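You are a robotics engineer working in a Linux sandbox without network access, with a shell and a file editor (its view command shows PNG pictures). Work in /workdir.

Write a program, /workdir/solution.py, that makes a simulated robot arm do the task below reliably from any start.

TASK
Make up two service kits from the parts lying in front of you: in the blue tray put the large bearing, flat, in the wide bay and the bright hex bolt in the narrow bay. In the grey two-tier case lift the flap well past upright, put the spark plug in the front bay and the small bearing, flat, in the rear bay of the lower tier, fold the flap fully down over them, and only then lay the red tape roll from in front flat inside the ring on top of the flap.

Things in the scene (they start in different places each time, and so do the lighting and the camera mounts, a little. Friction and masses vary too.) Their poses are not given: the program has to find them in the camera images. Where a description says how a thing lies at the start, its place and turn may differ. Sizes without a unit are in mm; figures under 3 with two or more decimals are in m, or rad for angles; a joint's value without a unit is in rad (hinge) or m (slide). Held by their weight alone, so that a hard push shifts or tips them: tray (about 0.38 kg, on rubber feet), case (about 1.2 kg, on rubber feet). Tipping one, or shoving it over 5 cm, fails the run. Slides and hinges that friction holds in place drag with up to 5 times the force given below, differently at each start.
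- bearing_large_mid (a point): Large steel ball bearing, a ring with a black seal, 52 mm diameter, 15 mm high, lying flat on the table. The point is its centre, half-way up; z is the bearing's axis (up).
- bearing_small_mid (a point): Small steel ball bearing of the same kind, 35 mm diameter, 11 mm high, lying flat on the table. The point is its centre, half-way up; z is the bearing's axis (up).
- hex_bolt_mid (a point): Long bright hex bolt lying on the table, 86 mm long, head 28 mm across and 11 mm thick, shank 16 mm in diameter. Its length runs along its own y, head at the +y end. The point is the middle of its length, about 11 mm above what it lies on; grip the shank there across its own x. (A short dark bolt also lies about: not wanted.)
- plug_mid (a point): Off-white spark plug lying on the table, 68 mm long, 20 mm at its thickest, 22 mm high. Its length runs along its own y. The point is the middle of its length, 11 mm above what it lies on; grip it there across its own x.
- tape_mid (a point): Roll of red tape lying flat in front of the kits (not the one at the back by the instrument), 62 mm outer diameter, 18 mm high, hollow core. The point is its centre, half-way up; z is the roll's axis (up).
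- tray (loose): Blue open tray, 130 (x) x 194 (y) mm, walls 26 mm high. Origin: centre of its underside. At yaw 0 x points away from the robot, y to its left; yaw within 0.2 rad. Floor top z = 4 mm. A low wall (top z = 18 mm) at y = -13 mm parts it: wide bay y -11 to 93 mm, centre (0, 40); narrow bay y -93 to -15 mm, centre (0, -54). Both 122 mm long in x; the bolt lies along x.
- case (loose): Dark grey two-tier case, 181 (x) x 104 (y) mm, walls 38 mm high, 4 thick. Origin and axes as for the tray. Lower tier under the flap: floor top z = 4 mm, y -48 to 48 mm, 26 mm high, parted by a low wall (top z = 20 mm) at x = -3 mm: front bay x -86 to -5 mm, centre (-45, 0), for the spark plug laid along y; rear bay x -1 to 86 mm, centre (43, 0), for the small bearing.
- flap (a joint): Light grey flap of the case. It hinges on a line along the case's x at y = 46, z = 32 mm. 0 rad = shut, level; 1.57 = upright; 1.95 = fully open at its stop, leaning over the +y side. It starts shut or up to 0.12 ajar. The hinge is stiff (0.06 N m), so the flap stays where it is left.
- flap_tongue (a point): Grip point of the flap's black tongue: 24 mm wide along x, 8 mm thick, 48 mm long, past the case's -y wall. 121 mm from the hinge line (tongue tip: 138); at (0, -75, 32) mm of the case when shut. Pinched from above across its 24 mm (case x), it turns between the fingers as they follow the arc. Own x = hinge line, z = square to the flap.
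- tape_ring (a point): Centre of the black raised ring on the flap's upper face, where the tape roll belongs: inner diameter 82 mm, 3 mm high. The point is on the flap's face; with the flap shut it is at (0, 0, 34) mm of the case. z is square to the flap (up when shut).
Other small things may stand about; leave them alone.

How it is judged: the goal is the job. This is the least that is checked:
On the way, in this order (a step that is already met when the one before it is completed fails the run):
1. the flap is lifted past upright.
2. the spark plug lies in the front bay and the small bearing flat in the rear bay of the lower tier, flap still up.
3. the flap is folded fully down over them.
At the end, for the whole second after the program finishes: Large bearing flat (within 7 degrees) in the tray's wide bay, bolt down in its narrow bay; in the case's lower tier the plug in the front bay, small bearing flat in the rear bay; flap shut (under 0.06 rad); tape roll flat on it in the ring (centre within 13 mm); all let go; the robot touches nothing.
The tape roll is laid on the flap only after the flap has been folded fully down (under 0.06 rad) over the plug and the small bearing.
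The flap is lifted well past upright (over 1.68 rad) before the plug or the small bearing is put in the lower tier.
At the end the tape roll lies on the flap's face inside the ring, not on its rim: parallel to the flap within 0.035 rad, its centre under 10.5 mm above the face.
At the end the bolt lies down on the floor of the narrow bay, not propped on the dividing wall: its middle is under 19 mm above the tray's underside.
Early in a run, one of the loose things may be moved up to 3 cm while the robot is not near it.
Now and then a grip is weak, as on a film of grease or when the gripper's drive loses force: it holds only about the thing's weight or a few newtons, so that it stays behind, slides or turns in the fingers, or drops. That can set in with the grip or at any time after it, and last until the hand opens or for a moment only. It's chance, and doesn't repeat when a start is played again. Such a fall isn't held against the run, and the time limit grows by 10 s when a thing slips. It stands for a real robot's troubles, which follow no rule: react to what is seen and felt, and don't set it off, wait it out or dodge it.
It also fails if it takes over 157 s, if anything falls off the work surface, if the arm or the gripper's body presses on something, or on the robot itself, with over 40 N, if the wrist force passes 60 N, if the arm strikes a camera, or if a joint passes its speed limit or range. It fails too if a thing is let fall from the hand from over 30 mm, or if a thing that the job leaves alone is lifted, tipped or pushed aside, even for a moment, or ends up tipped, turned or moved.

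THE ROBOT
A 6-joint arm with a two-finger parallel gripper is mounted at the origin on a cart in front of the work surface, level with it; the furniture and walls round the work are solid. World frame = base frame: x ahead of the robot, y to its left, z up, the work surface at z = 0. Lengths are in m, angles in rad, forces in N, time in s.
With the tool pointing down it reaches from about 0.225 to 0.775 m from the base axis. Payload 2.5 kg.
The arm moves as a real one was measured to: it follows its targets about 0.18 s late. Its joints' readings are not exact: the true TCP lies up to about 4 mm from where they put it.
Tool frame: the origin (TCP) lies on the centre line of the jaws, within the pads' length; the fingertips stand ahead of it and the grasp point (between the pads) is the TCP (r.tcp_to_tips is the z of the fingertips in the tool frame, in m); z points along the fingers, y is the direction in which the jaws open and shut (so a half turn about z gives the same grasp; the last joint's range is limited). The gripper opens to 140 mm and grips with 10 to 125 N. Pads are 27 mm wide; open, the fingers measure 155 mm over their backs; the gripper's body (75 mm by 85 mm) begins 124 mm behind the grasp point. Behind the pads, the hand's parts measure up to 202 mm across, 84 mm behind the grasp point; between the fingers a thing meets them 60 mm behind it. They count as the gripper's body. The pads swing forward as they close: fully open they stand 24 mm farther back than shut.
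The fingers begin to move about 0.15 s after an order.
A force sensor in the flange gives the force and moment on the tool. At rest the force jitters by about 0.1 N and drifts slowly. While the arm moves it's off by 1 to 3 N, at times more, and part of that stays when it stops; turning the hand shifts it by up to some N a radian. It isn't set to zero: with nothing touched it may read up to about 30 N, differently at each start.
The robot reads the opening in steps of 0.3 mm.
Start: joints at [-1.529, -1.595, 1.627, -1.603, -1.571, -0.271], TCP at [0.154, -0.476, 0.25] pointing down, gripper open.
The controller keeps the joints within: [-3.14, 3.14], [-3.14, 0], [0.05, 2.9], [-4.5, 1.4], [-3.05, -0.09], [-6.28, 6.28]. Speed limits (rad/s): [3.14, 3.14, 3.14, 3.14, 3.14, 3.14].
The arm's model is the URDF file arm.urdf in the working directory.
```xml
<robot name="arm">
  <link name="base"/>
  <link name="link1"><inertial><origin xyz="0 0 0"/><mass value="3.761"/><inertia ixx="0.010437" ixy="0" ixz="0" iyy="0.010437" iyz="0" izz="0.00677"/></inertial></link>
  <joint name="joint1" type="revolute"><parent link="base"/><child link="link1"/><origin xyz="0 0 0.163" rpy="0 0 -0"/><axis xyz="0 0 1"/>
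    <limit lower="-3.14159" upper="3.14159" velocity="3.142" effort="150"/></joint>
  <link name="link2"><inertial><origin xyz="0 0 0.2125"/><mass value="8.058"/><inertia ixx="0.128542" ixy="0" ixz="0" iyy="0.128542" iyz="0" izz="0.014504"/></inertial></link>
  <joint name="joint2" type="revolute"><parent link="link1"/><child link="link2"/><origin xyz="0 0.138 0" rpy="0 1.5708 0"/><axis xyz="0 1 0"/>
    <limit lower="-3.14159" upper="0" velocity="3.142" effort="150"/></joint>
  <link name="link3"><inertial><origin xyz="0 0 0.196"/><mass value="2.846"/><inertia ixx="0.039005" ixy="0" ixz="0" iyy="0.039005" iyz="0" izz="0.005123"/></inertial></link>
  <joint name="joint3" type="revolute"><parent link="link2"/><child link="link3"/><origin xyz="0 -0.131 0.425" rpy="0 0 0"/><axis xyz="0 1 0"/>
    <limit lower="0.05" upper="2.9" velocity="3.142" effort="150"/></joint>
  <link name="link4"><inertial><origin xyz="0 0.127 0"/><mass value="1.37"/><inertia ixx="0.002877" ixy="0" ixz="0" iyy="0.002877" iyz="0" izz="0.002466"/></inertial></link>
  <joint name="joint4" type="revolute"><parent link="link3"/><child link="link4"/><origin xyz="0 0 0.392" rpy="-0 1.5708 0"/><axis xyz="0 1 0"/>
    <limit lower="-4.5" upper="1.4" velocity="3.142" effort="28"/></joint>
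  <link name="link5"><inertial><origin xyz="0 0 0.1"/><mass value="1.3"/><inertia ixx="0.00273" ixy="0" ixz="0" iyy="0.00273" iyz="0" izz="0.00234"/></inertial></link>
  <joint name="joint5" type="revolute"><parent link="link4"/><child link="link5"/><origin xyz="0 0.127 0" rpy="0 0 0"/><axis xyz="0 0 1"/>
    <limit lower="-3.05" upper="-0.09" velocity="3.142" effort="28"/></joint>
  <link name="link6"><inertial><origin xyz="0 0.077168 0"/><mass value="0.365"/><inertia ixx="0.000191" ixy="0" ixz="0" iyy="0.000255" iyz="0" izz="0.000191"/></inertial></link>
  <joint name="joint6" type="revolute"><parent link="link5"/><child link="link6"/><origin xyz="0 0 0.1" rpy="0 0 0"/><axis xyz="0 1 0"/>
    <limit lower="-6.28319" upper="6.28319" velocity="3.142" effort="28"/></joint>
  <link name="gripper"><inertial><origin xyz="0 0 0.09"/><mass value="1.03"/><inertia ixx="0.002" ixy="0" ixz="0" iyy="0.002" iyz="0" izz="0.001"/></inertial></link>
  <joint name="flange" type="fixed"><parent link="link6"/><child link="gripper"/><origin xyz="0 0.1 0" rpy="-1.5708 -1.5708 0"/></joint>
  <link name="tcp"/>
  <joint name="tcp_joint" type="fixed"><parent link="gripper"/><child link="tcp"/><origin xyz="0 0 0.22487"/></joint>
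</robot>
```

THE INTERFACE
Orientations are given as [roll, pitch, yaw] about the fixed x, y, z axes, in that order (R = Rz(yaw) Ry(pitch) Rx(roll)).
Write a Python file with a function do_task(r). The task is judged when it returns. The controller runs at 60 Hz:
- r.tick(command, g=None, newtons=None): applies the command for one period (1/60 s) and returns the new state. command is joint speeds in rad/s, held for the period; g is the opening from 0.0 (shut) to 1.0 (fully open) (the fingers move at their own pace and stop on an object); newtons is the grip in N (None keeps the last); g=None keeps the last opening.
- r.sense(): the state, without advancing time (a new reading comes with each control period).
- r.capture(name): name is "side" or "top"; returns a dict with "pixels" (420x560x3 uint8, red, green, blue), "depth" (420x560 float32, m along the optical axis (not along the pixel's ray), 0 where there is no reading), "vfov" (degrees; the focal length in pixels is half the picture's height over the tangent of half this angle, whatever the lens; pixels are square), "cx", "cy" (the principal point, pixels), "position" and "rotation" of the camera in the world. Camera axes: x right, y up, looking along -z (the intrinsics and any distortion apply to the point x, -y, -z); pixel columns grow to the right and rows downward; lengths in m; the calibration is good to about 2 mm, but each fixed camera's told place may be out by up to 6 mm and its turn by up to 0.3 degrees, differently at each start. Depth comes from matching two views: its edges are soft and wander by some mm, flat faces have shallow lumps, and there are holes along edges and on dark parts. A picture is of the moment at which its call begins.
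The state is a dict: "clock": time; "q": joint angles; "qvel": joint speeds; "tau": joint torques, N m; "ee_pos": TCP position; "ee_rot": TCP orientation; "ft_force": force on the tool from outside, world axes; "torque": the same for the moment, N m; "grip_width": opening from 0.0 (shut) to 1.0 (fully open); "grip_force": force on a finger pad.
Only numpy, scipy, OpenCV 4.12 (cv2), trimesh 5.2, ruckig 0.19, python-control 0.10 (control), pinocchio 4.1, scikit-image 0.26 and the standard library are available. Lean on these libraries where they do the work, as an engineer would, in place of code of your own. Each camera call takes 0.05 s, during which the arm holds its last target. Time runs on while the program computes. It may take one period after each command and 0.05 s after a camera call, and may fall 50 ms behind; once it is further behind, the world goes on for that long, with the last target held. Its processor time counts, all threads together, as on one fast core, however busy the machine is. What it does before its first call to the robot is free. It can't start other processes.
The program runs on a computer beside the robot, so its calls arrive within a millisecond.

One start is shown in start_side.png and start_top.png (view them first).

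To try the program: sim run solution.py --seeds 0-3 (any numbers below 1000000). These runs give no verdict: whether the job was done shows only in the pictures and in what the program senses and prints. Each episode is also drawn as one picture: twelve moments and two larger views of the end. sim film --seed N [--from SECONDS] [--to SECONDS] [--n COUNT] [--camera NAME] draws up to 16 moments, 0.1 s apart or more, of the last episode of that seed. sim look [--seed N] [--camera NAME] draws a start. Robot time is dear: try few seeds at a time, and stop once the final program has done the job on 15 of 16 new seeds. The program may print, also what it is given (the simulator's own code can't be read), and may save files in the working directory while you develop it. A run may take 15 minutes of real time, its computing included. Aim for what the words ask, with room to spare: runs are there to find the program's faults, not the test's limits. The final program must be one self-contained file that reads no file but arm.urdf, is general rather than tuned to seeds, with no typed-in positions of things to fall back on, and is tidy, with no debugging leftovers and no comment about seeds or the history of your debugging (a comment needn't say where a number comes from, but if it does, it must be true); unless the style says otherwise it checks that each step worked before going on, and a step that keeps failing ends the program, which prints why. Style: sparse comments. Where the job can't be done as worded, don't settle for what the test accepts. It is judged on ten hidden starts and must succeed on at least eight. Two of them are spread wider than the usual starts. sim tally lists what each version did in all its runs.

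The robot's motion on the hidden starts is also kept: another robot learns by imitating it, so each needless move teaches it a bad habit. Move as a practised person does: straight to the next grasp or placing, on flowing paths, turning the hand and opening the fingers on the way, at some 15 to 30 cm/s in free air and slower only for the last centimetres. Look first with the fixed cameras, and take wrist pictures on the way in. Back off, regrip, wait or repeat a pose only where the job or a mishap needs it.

```bash
cd /workdir; ls -la; sim --help; cat arm.urdf | head -5; nproc; python3 -V
```

View /workdir/start_side.png

View /workdir/start_top.png

```text
total 724
drwxr-xr-x  3 agent agent   4096 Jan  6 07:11 .
drwxr-xr-x 23 root  root    4096 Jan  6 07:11 ..
-rw-r--r--  1 agent agent   2854 Jan  1  1970 arm.urdf
drwxr-xr-x  2 agent agent   4096 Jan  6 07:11 pics
-rw-r--r--  1 agent agent 404490 Jan  1  1970 start_side.png
-rw-r--r--  1 agent agent 316283 Jan  1  1970 start_top.png
usage: sim [-h] {run,look,film,tally} ...

positional arguments:
  {run,look,film,tally}

options:
  -h, --help            show this help message and exit
<robot name="arm">
  <link name="base"/>
  <link name="link1"><inertial><origin xyz="0 0 0"/><mass value="3.761"/><inertia ixx="0.010437" ixy="0" ixz="0" iyy="0.010437" iyz="0" izz="0.00677"/></inertial></link>
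  <joint name="joint1" type="revolute"><parent link="base"/><child link="link1"/><origin xyz="0 0 0.163" rpy="0 0 -0"/><axis xyz="0 0 1"/>
    <limit lower="-3.14159" upper="3.14159" velocity="3.142" effort="150"/></joint>
4
Python 3.13.15
```

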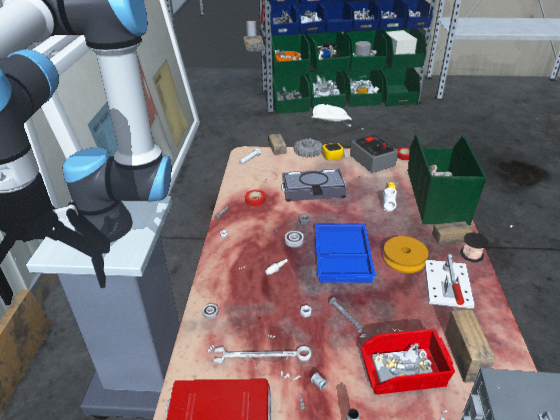

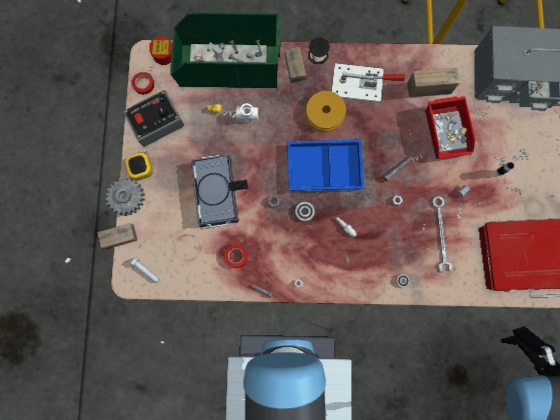

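```bash
cd /workdir; for c in run look film tally; do sim $c --help; done; ls pics
cat > cap.py <<'E'
import numpy as np, pickle, time, os
def do_task(r):
    d={n:r.capture(n) for n in ("top","side")}
    d2={n:r.capture(n) for n in ("top","side")}
    s=r.sense()
    print(s, r.tcp_to_tips, [a for a in dir(r) if not a.startswith('_')])
    print({k:v for k,v in d['top'].items() if k not in('pixels','depth')})
    print({k:v for k,v in d['side'].items() if k not in('pixels','depth')})
    os.makedirs('data',exist_ok=True)
    pickle.dump((d,d2),open('data/%d.pkl'%time.time_ns(),'wb'))
E
time sim run cap.py --seeds 0-1; ls data pics
```

```text
usage: sim run [-h] [--seeds SEEDS] [--film] program

positional arguments:
  program

options:
  -h, --help     show this help message and exit
  --seeds SEEDS
  --film
usage: sim look [-h] [--seed SEED] [--camera CAMERA]

options:
  -h, --help       show this help message and exit
  --seed SEED
  --camera CAMERA
usage: sim film [-h] [--seed SEED] [--from START] [--to STOP] [--n N]
                [--camera CAMERA]

options:
  -h, --help       show this help message and exit
  --seed SEED
  --from START
  --to STOP
  --n N
  --camera CAMERA
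usage: sim tally [-h] [program]

positional arguments:
  program

options:
  -h, --help  show this help message and exit
seed 0: ran (1.5 s)
  peaks (forces smoothed over 0.04 s; joint_speed as a share of its limit): {'wrist_N': 0.02, 'joint_speed': 0.0}
  printed:
    {'clock': 0.2, 'q': array([-1.529292, -1.594512,  1.6272  , -1.6035  , -1.5708  , -0.271308]), 'qvel': array([-0.00048618,  0.0003375 ,  0.00015762, -0.00023506,  0.00058643,
           -0.00022223]), 'tau': array([-1.91064916e-02, -2.27482250e+01, -2.37087351e+01, -2.62845194e+00,
           -1.32810335e-02,  2.39480670e-03]), 'ee_pos': array([ 0.15387103, -0.47574269,  0.25020464]), 'ee_rot': array([ 3.14158491e+00, -1.41155089e-05, -1.25798400e+00]), 'ft_force': array([ 2.12179183,  4.05196579, -7.28405176]), 'torque': array([ 0.13603516, -0.02044003,  0.04125112]), 'grip_force': 0.0, 'grip_width': 0.9996714285714284} 0.019 ['IKError', 'capture', 'sense', 'tcp_to_tips', 'tick']
    {'vfov': 44.764065878612726, 'cx': 277.76613264533717, 'cy': 207.67110905015136, 'position': array([0.30126648, 0.05274457, 1.35564238]), 'rotation': array([ 0.17012161, -0.00224318, -1.56819222])}
    {'vfov': 47.5350400482929, 'cx': 284.6286503799747, 'cy': 204.7689075843481, 'position': array([ 0.5410367 , -1.01904475,  0.84522294]), 'rotation': array([0.9273457 , 0.01874086, 0.02175271])}
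seed 1: ran (1.5 s)
  peaks (forces smoothed over 0.04 s; joint_speed as a share of its limit): {'wrist_N': 0.02, 'joint_speed': 0.0}
  printed:
    {'clock': 0.2, 'q': array([-1.529304, -1.594488,  1.6272  , -1.6035  , -1.5708  , -0.271296]), 'qvel': array([-0.00030908, -0.00036889, -0.00059248,  0.00052692, -0.00031228,
           -0.0008044 ]), 'tau': array([-5.64816736e-04, -2.27363219e+01, -2.37010957e+01, -2.64373806e+00,
           -3.16059652e-02,  3.25486240e-02]), 'ee_pos': array([ 0.15386541, -0.47574662,  0.25019308]), 'ee_rot': array([ 3.14159135e+00,  9.00658386e-06, -1.25800800e+00]), 'ft_force': array([ 0.32030574, -4.50928403, -2.03209498]), 'torque': array([ 0.00772316, -0.0098177 ,  0.00880006]), 'grip_force': 0.0, 'grip_width': 0.9996714285714284} 0.019 ['IKError', 'capture', 'sense', 'tcp_to_tips', 'tick']
    {'vfov': 44.764065878612726, 'cx': 277.76613264533717, 'cy': 207.67110905015136, 'position': array([0.30104271, 0.04205397, 1.35115863]), 'rotation': array([ 0.14566169, -0.00389182, -1.58991797])}
    {'vfov': 47.5350400482929, 'cx': 284.6286503799747, 'cy': 204.7689075843481, 'position': array([ 0.55861901, -1.01405314,  0.8684255 ]), 'rotation': array([0.89647415, 0.00918458, 0.04397413])}
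2 run
data:
1799219528965697854.pkl
1799219529002021928.pkl

pics:

real	0m7.720s
user	0m0.027s
sys	0m0.000s
```

```bash
cd /workdir; cat > cap.py <<'E'
import numpy as np, pickle, time, os
def do_task(r):
    d={n:r.capture(n) for n in ("top","side")}
    d2={n:r.capture(n) for n in ("top","side")}
    pickle.dump((d,d2),open('data/%d.pkl'%time.time_ns(),'wb'))
E
cd data; i=0; for f in $(ls); do mv $f s$i.pk; i=$((i+1)); done; cd ..
for s in $(seq 2 15); do sim run cap.py --seeds $s >/dev/null; mv data/*.pkl data/s$s.pk; done; ls data; ls -R . | head -60
cat > v.py <<'E'
import pickle,cv2,numpy as np,sys
ims=[pickle.load(open(f'data/s{i}.pk','rb'))[0]['top']['pixels'][60:330,80:500,::-1] for i in range(16)]
for k in range(2):
  a=ims[k*8:k*8+8]
  cv2.imwrite(f'pics/m{k}.png',cv2.resize(np.vstack([np.hstack(a[i:i+2]) for i in range(0,8,2)]),None,fx=1.6,fy=1.6,interpolation=cv2.INTER_CUBIC))
E
python3 v.py
```

View /workdir/pics/m0.png

View /workdir/pics/m1.png

```text
s0.pk
s1.pk
s10.pk
s11.pk
s12.pk
s13.pk
s14.pk
s15.pk
s2.pk
s3.pk
s4.pk
s5.pk
s6.pk
s7.pk
s8.pk
s9.pk
.:
arm.urdf
cap.py
data
pics
start_side.png
start_top.png

./data:
s0.pk
s1.pk
s10.pk
s11.pk
s12.pk
s13.pk
s14.pk
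s15.pk
s2.pk
s3.pk
s4.pk
s5.pk
s6.pk
s7.pk
s8.pk
s9.pk

./pics:
```

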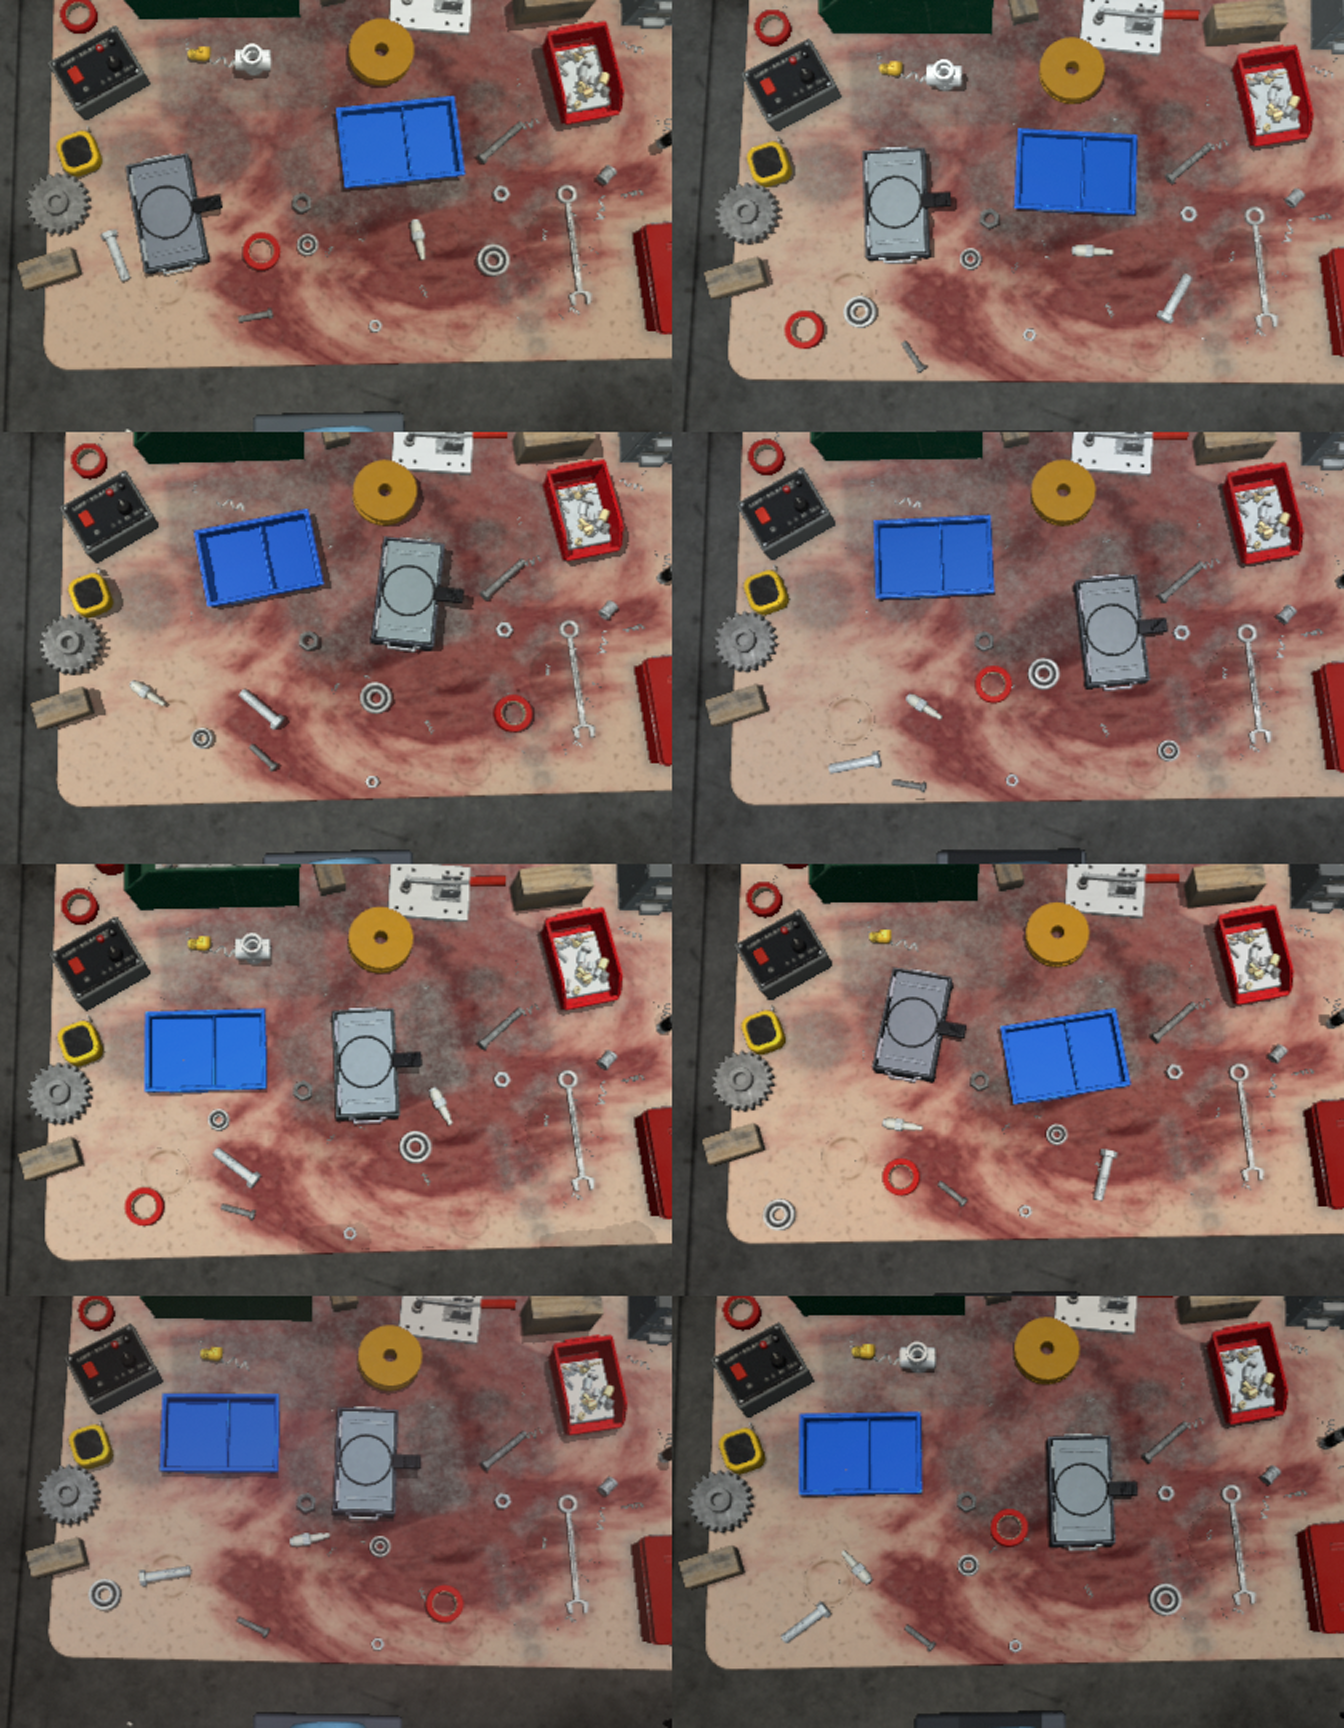

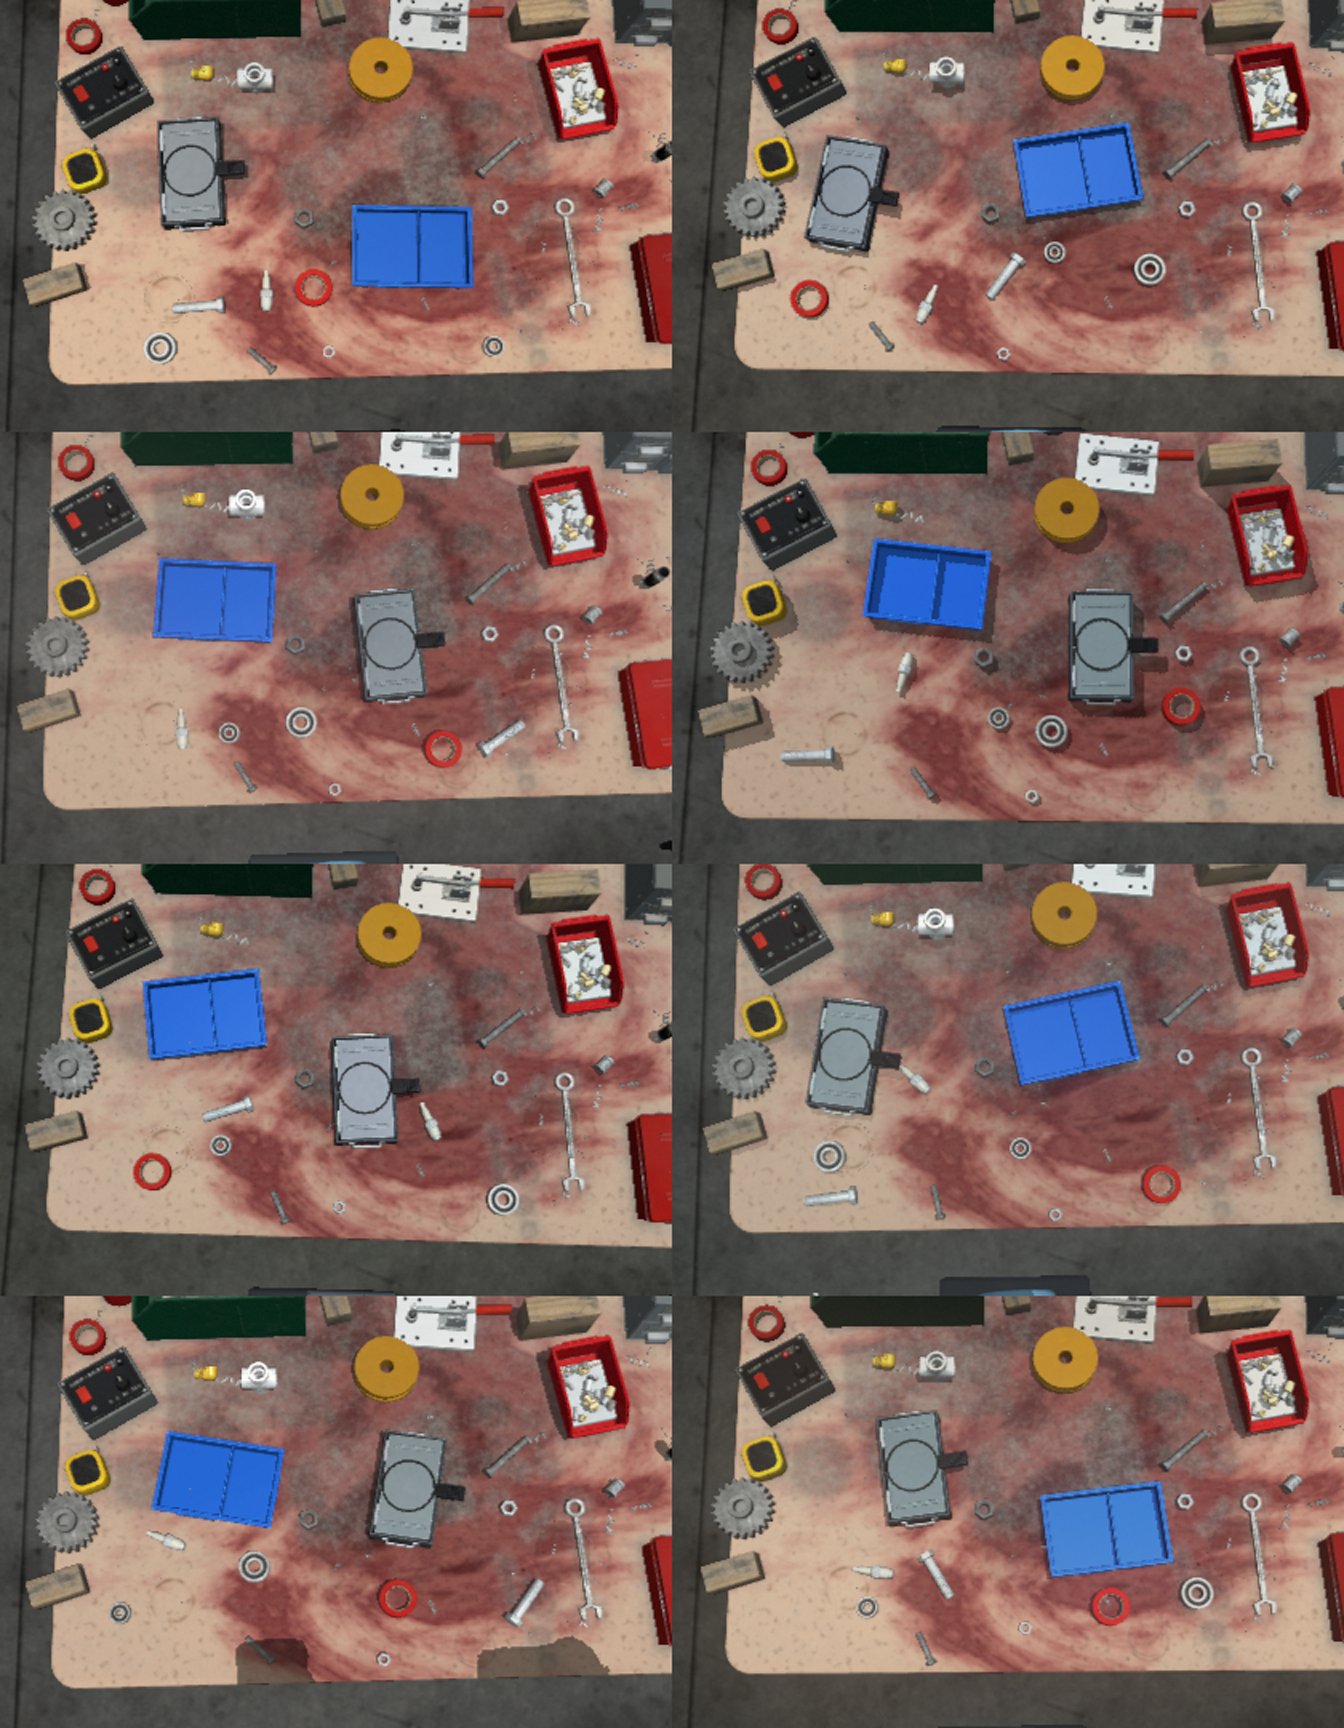

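```bash
cd /workdir; cat > dv.py <<'E'
import pickle,cv2,numpy as np,sys
from scipy.spatial.transform import Rotation as Ro
def load(i): return pickle.load(open(f'data/s{i}.pk','rb'))
def cloud(c):
    f=210/np.tan(np.radians(c['vfov'])/2);R=Ro.from_euler('xyz',c['rotation']).as_matrix()
    v,u=np.mgrid[:420,:560];d=c['depth']
    P=np.stack([(u-c['cx'])/f*d,-(v-c['cy'])/f*d,-d],-1)@R.T+c['position']
    P[d==0]=np.nan
    return P
def proj(c,P):
    f=210/np.tan(np.radians(c['vfov'])/2);R=Ro.from_euler('xyz',c['rotation']).as_matrix()
    p=(P-c['position'])@R
    return np.stack([c['cx']+f*p[...,0]/-p[...,2],c['cy']-f*p[...,1]/-p[...,2]],-1).astype(np.float32)
def ortho(c,z=0.01,res=.0008):
    X,Y=np.meshgrid(np.arange(.8,.22,-res),np.arange(.52,-.52,-res),indexing='ij')
    m=proj(c,np.stack([X,Y,0*X+z],-1))
    h=cloud(c)[...,2].astype(np.float32)
    H=cv2.remap(h,m,None,cv2.INTER_NEAREST)
    Hc=cv2.applyColorMap(np.clip(np.nan_to_num((H+.01)/.05*255),0,255).astype(np.uint8),cv2.COLORMAP_TURBO);Hc[np.isnan(H)]=0
    return cv2.remap(c['pixels'][...,::-1],m,None,cv2.INTER_CUBIC),Hc
if __name__=='__main__':
  d=load(int(sys.argv[1]))[0]
  for n in d: cv2.imwrite(f'pics/o_{n}.png',np.vstack(ortho(d[n])))
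  for i in range(16):
    for n in ('top','side'):
      P=cloud(load(i)[0][n]).reshape(-1,3);P=P[(abs(P[:,0]-.55)<.25)&(abs(P[:,1])<.4)&(abs(P[:,2])<.02)]
      for t in(.01,.005,.003,.003):
        A=np.c_[P[:,0]-.5,P[:,1],np.ones(len(P))]
        if t==.01:k=np.ones(len(P),bool)
        w=np.linalg.lstsq(A[k],P[k,2],rcond=None)[0];e=P[:,2]-A@w;k=abs(e)<t
      print(i,n,(w*1000).round(1),(e[k].std()*1000).round(2),k.mean().round(2),end=' | ')
    print()
E
python3 dv.py 0
```

View /workdir/pics/o_top.png

View /workdir/pics/o_side.png

```text
0 top [-0.2  3.6 -2. ] 1.63 0.6 | 0 side [-0.5 -1.4 -2.8] 1.53 0.7 | 
1 top [0.2 0.1 5.6] 1.62 0.62 | 1 side [-2.9  3.5 -0.6] 1.52 0.71 | 
2 top [4.9 2.5 5.4] 1.64 0.62 | 2 side [6.3 5.1 0.9] 1.52 0.72 | 
3 top [-0.6 -3.1  5.1] 1.63 0.62 | 3 side [ 3.  -3.6 -4.7] 1.52 0.72 | 
4 top [-1.3  2.  -7.5] 1.63 0.59 | 4 side [-1.7  3.5  1.5] 1.5 0.74 | 
5 top [-2.2 -1.1 -4.6] 1.64 0.59 | 5 side [0.7 2.1 7. ] 1.52 0.74 | 
6 top [ 2.7 -1.6  6.4] 1.64 0.62 | 6 side [ 5.9  1.1 -0.9] 1.52 0.73 | 
7 top [6.6 2.  1.8] 1.63 0.61 | 7 side [1.2 0.3 0.4] 1.51 0.74 | 
8 top [-1.2  0.2  4.6] 1.63 0.61 | 8 side [-3.9 -3.4  0.2] 1.53 0.72 | 
9 top [ 1.8 -0.8  1. ] 1.65 0.59 | 9 side [-2.6  4.8  3. ] 1.53 0.72 | 
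10 top [-0.1  4.9 -4.5] 1.64 0.58 | 10 side [-1.8  3.7  2.3] 1.51 0.73 | 
11 top [-2.4 -0.1 -1.2] 1.63 0.6 | 11 side [1.2 3.  7.4] 1.52 0.76 | 
12 top [ 4.6  4.1 -0.7] 1.65 0.6 | 12 side [ 0.9  0.7 -3.2] 1.51 0.73 | 
13 top [ 4.6 -0.2  3.2] 1.63 0.62 | 13 side [-3.1  0.7  3.7] 1.51 0.73 | 
14 top [-0.4 -0.4  0.7] 1.63 0.6 | 14 side [ 2.3  0.3 -4.3] 1.52 0.72 | 
15 top [-3.   1.1  0.2] 1.63 0.61 | 15 side [-3.4  0.  -2.7] 1.53 0.68 |
```

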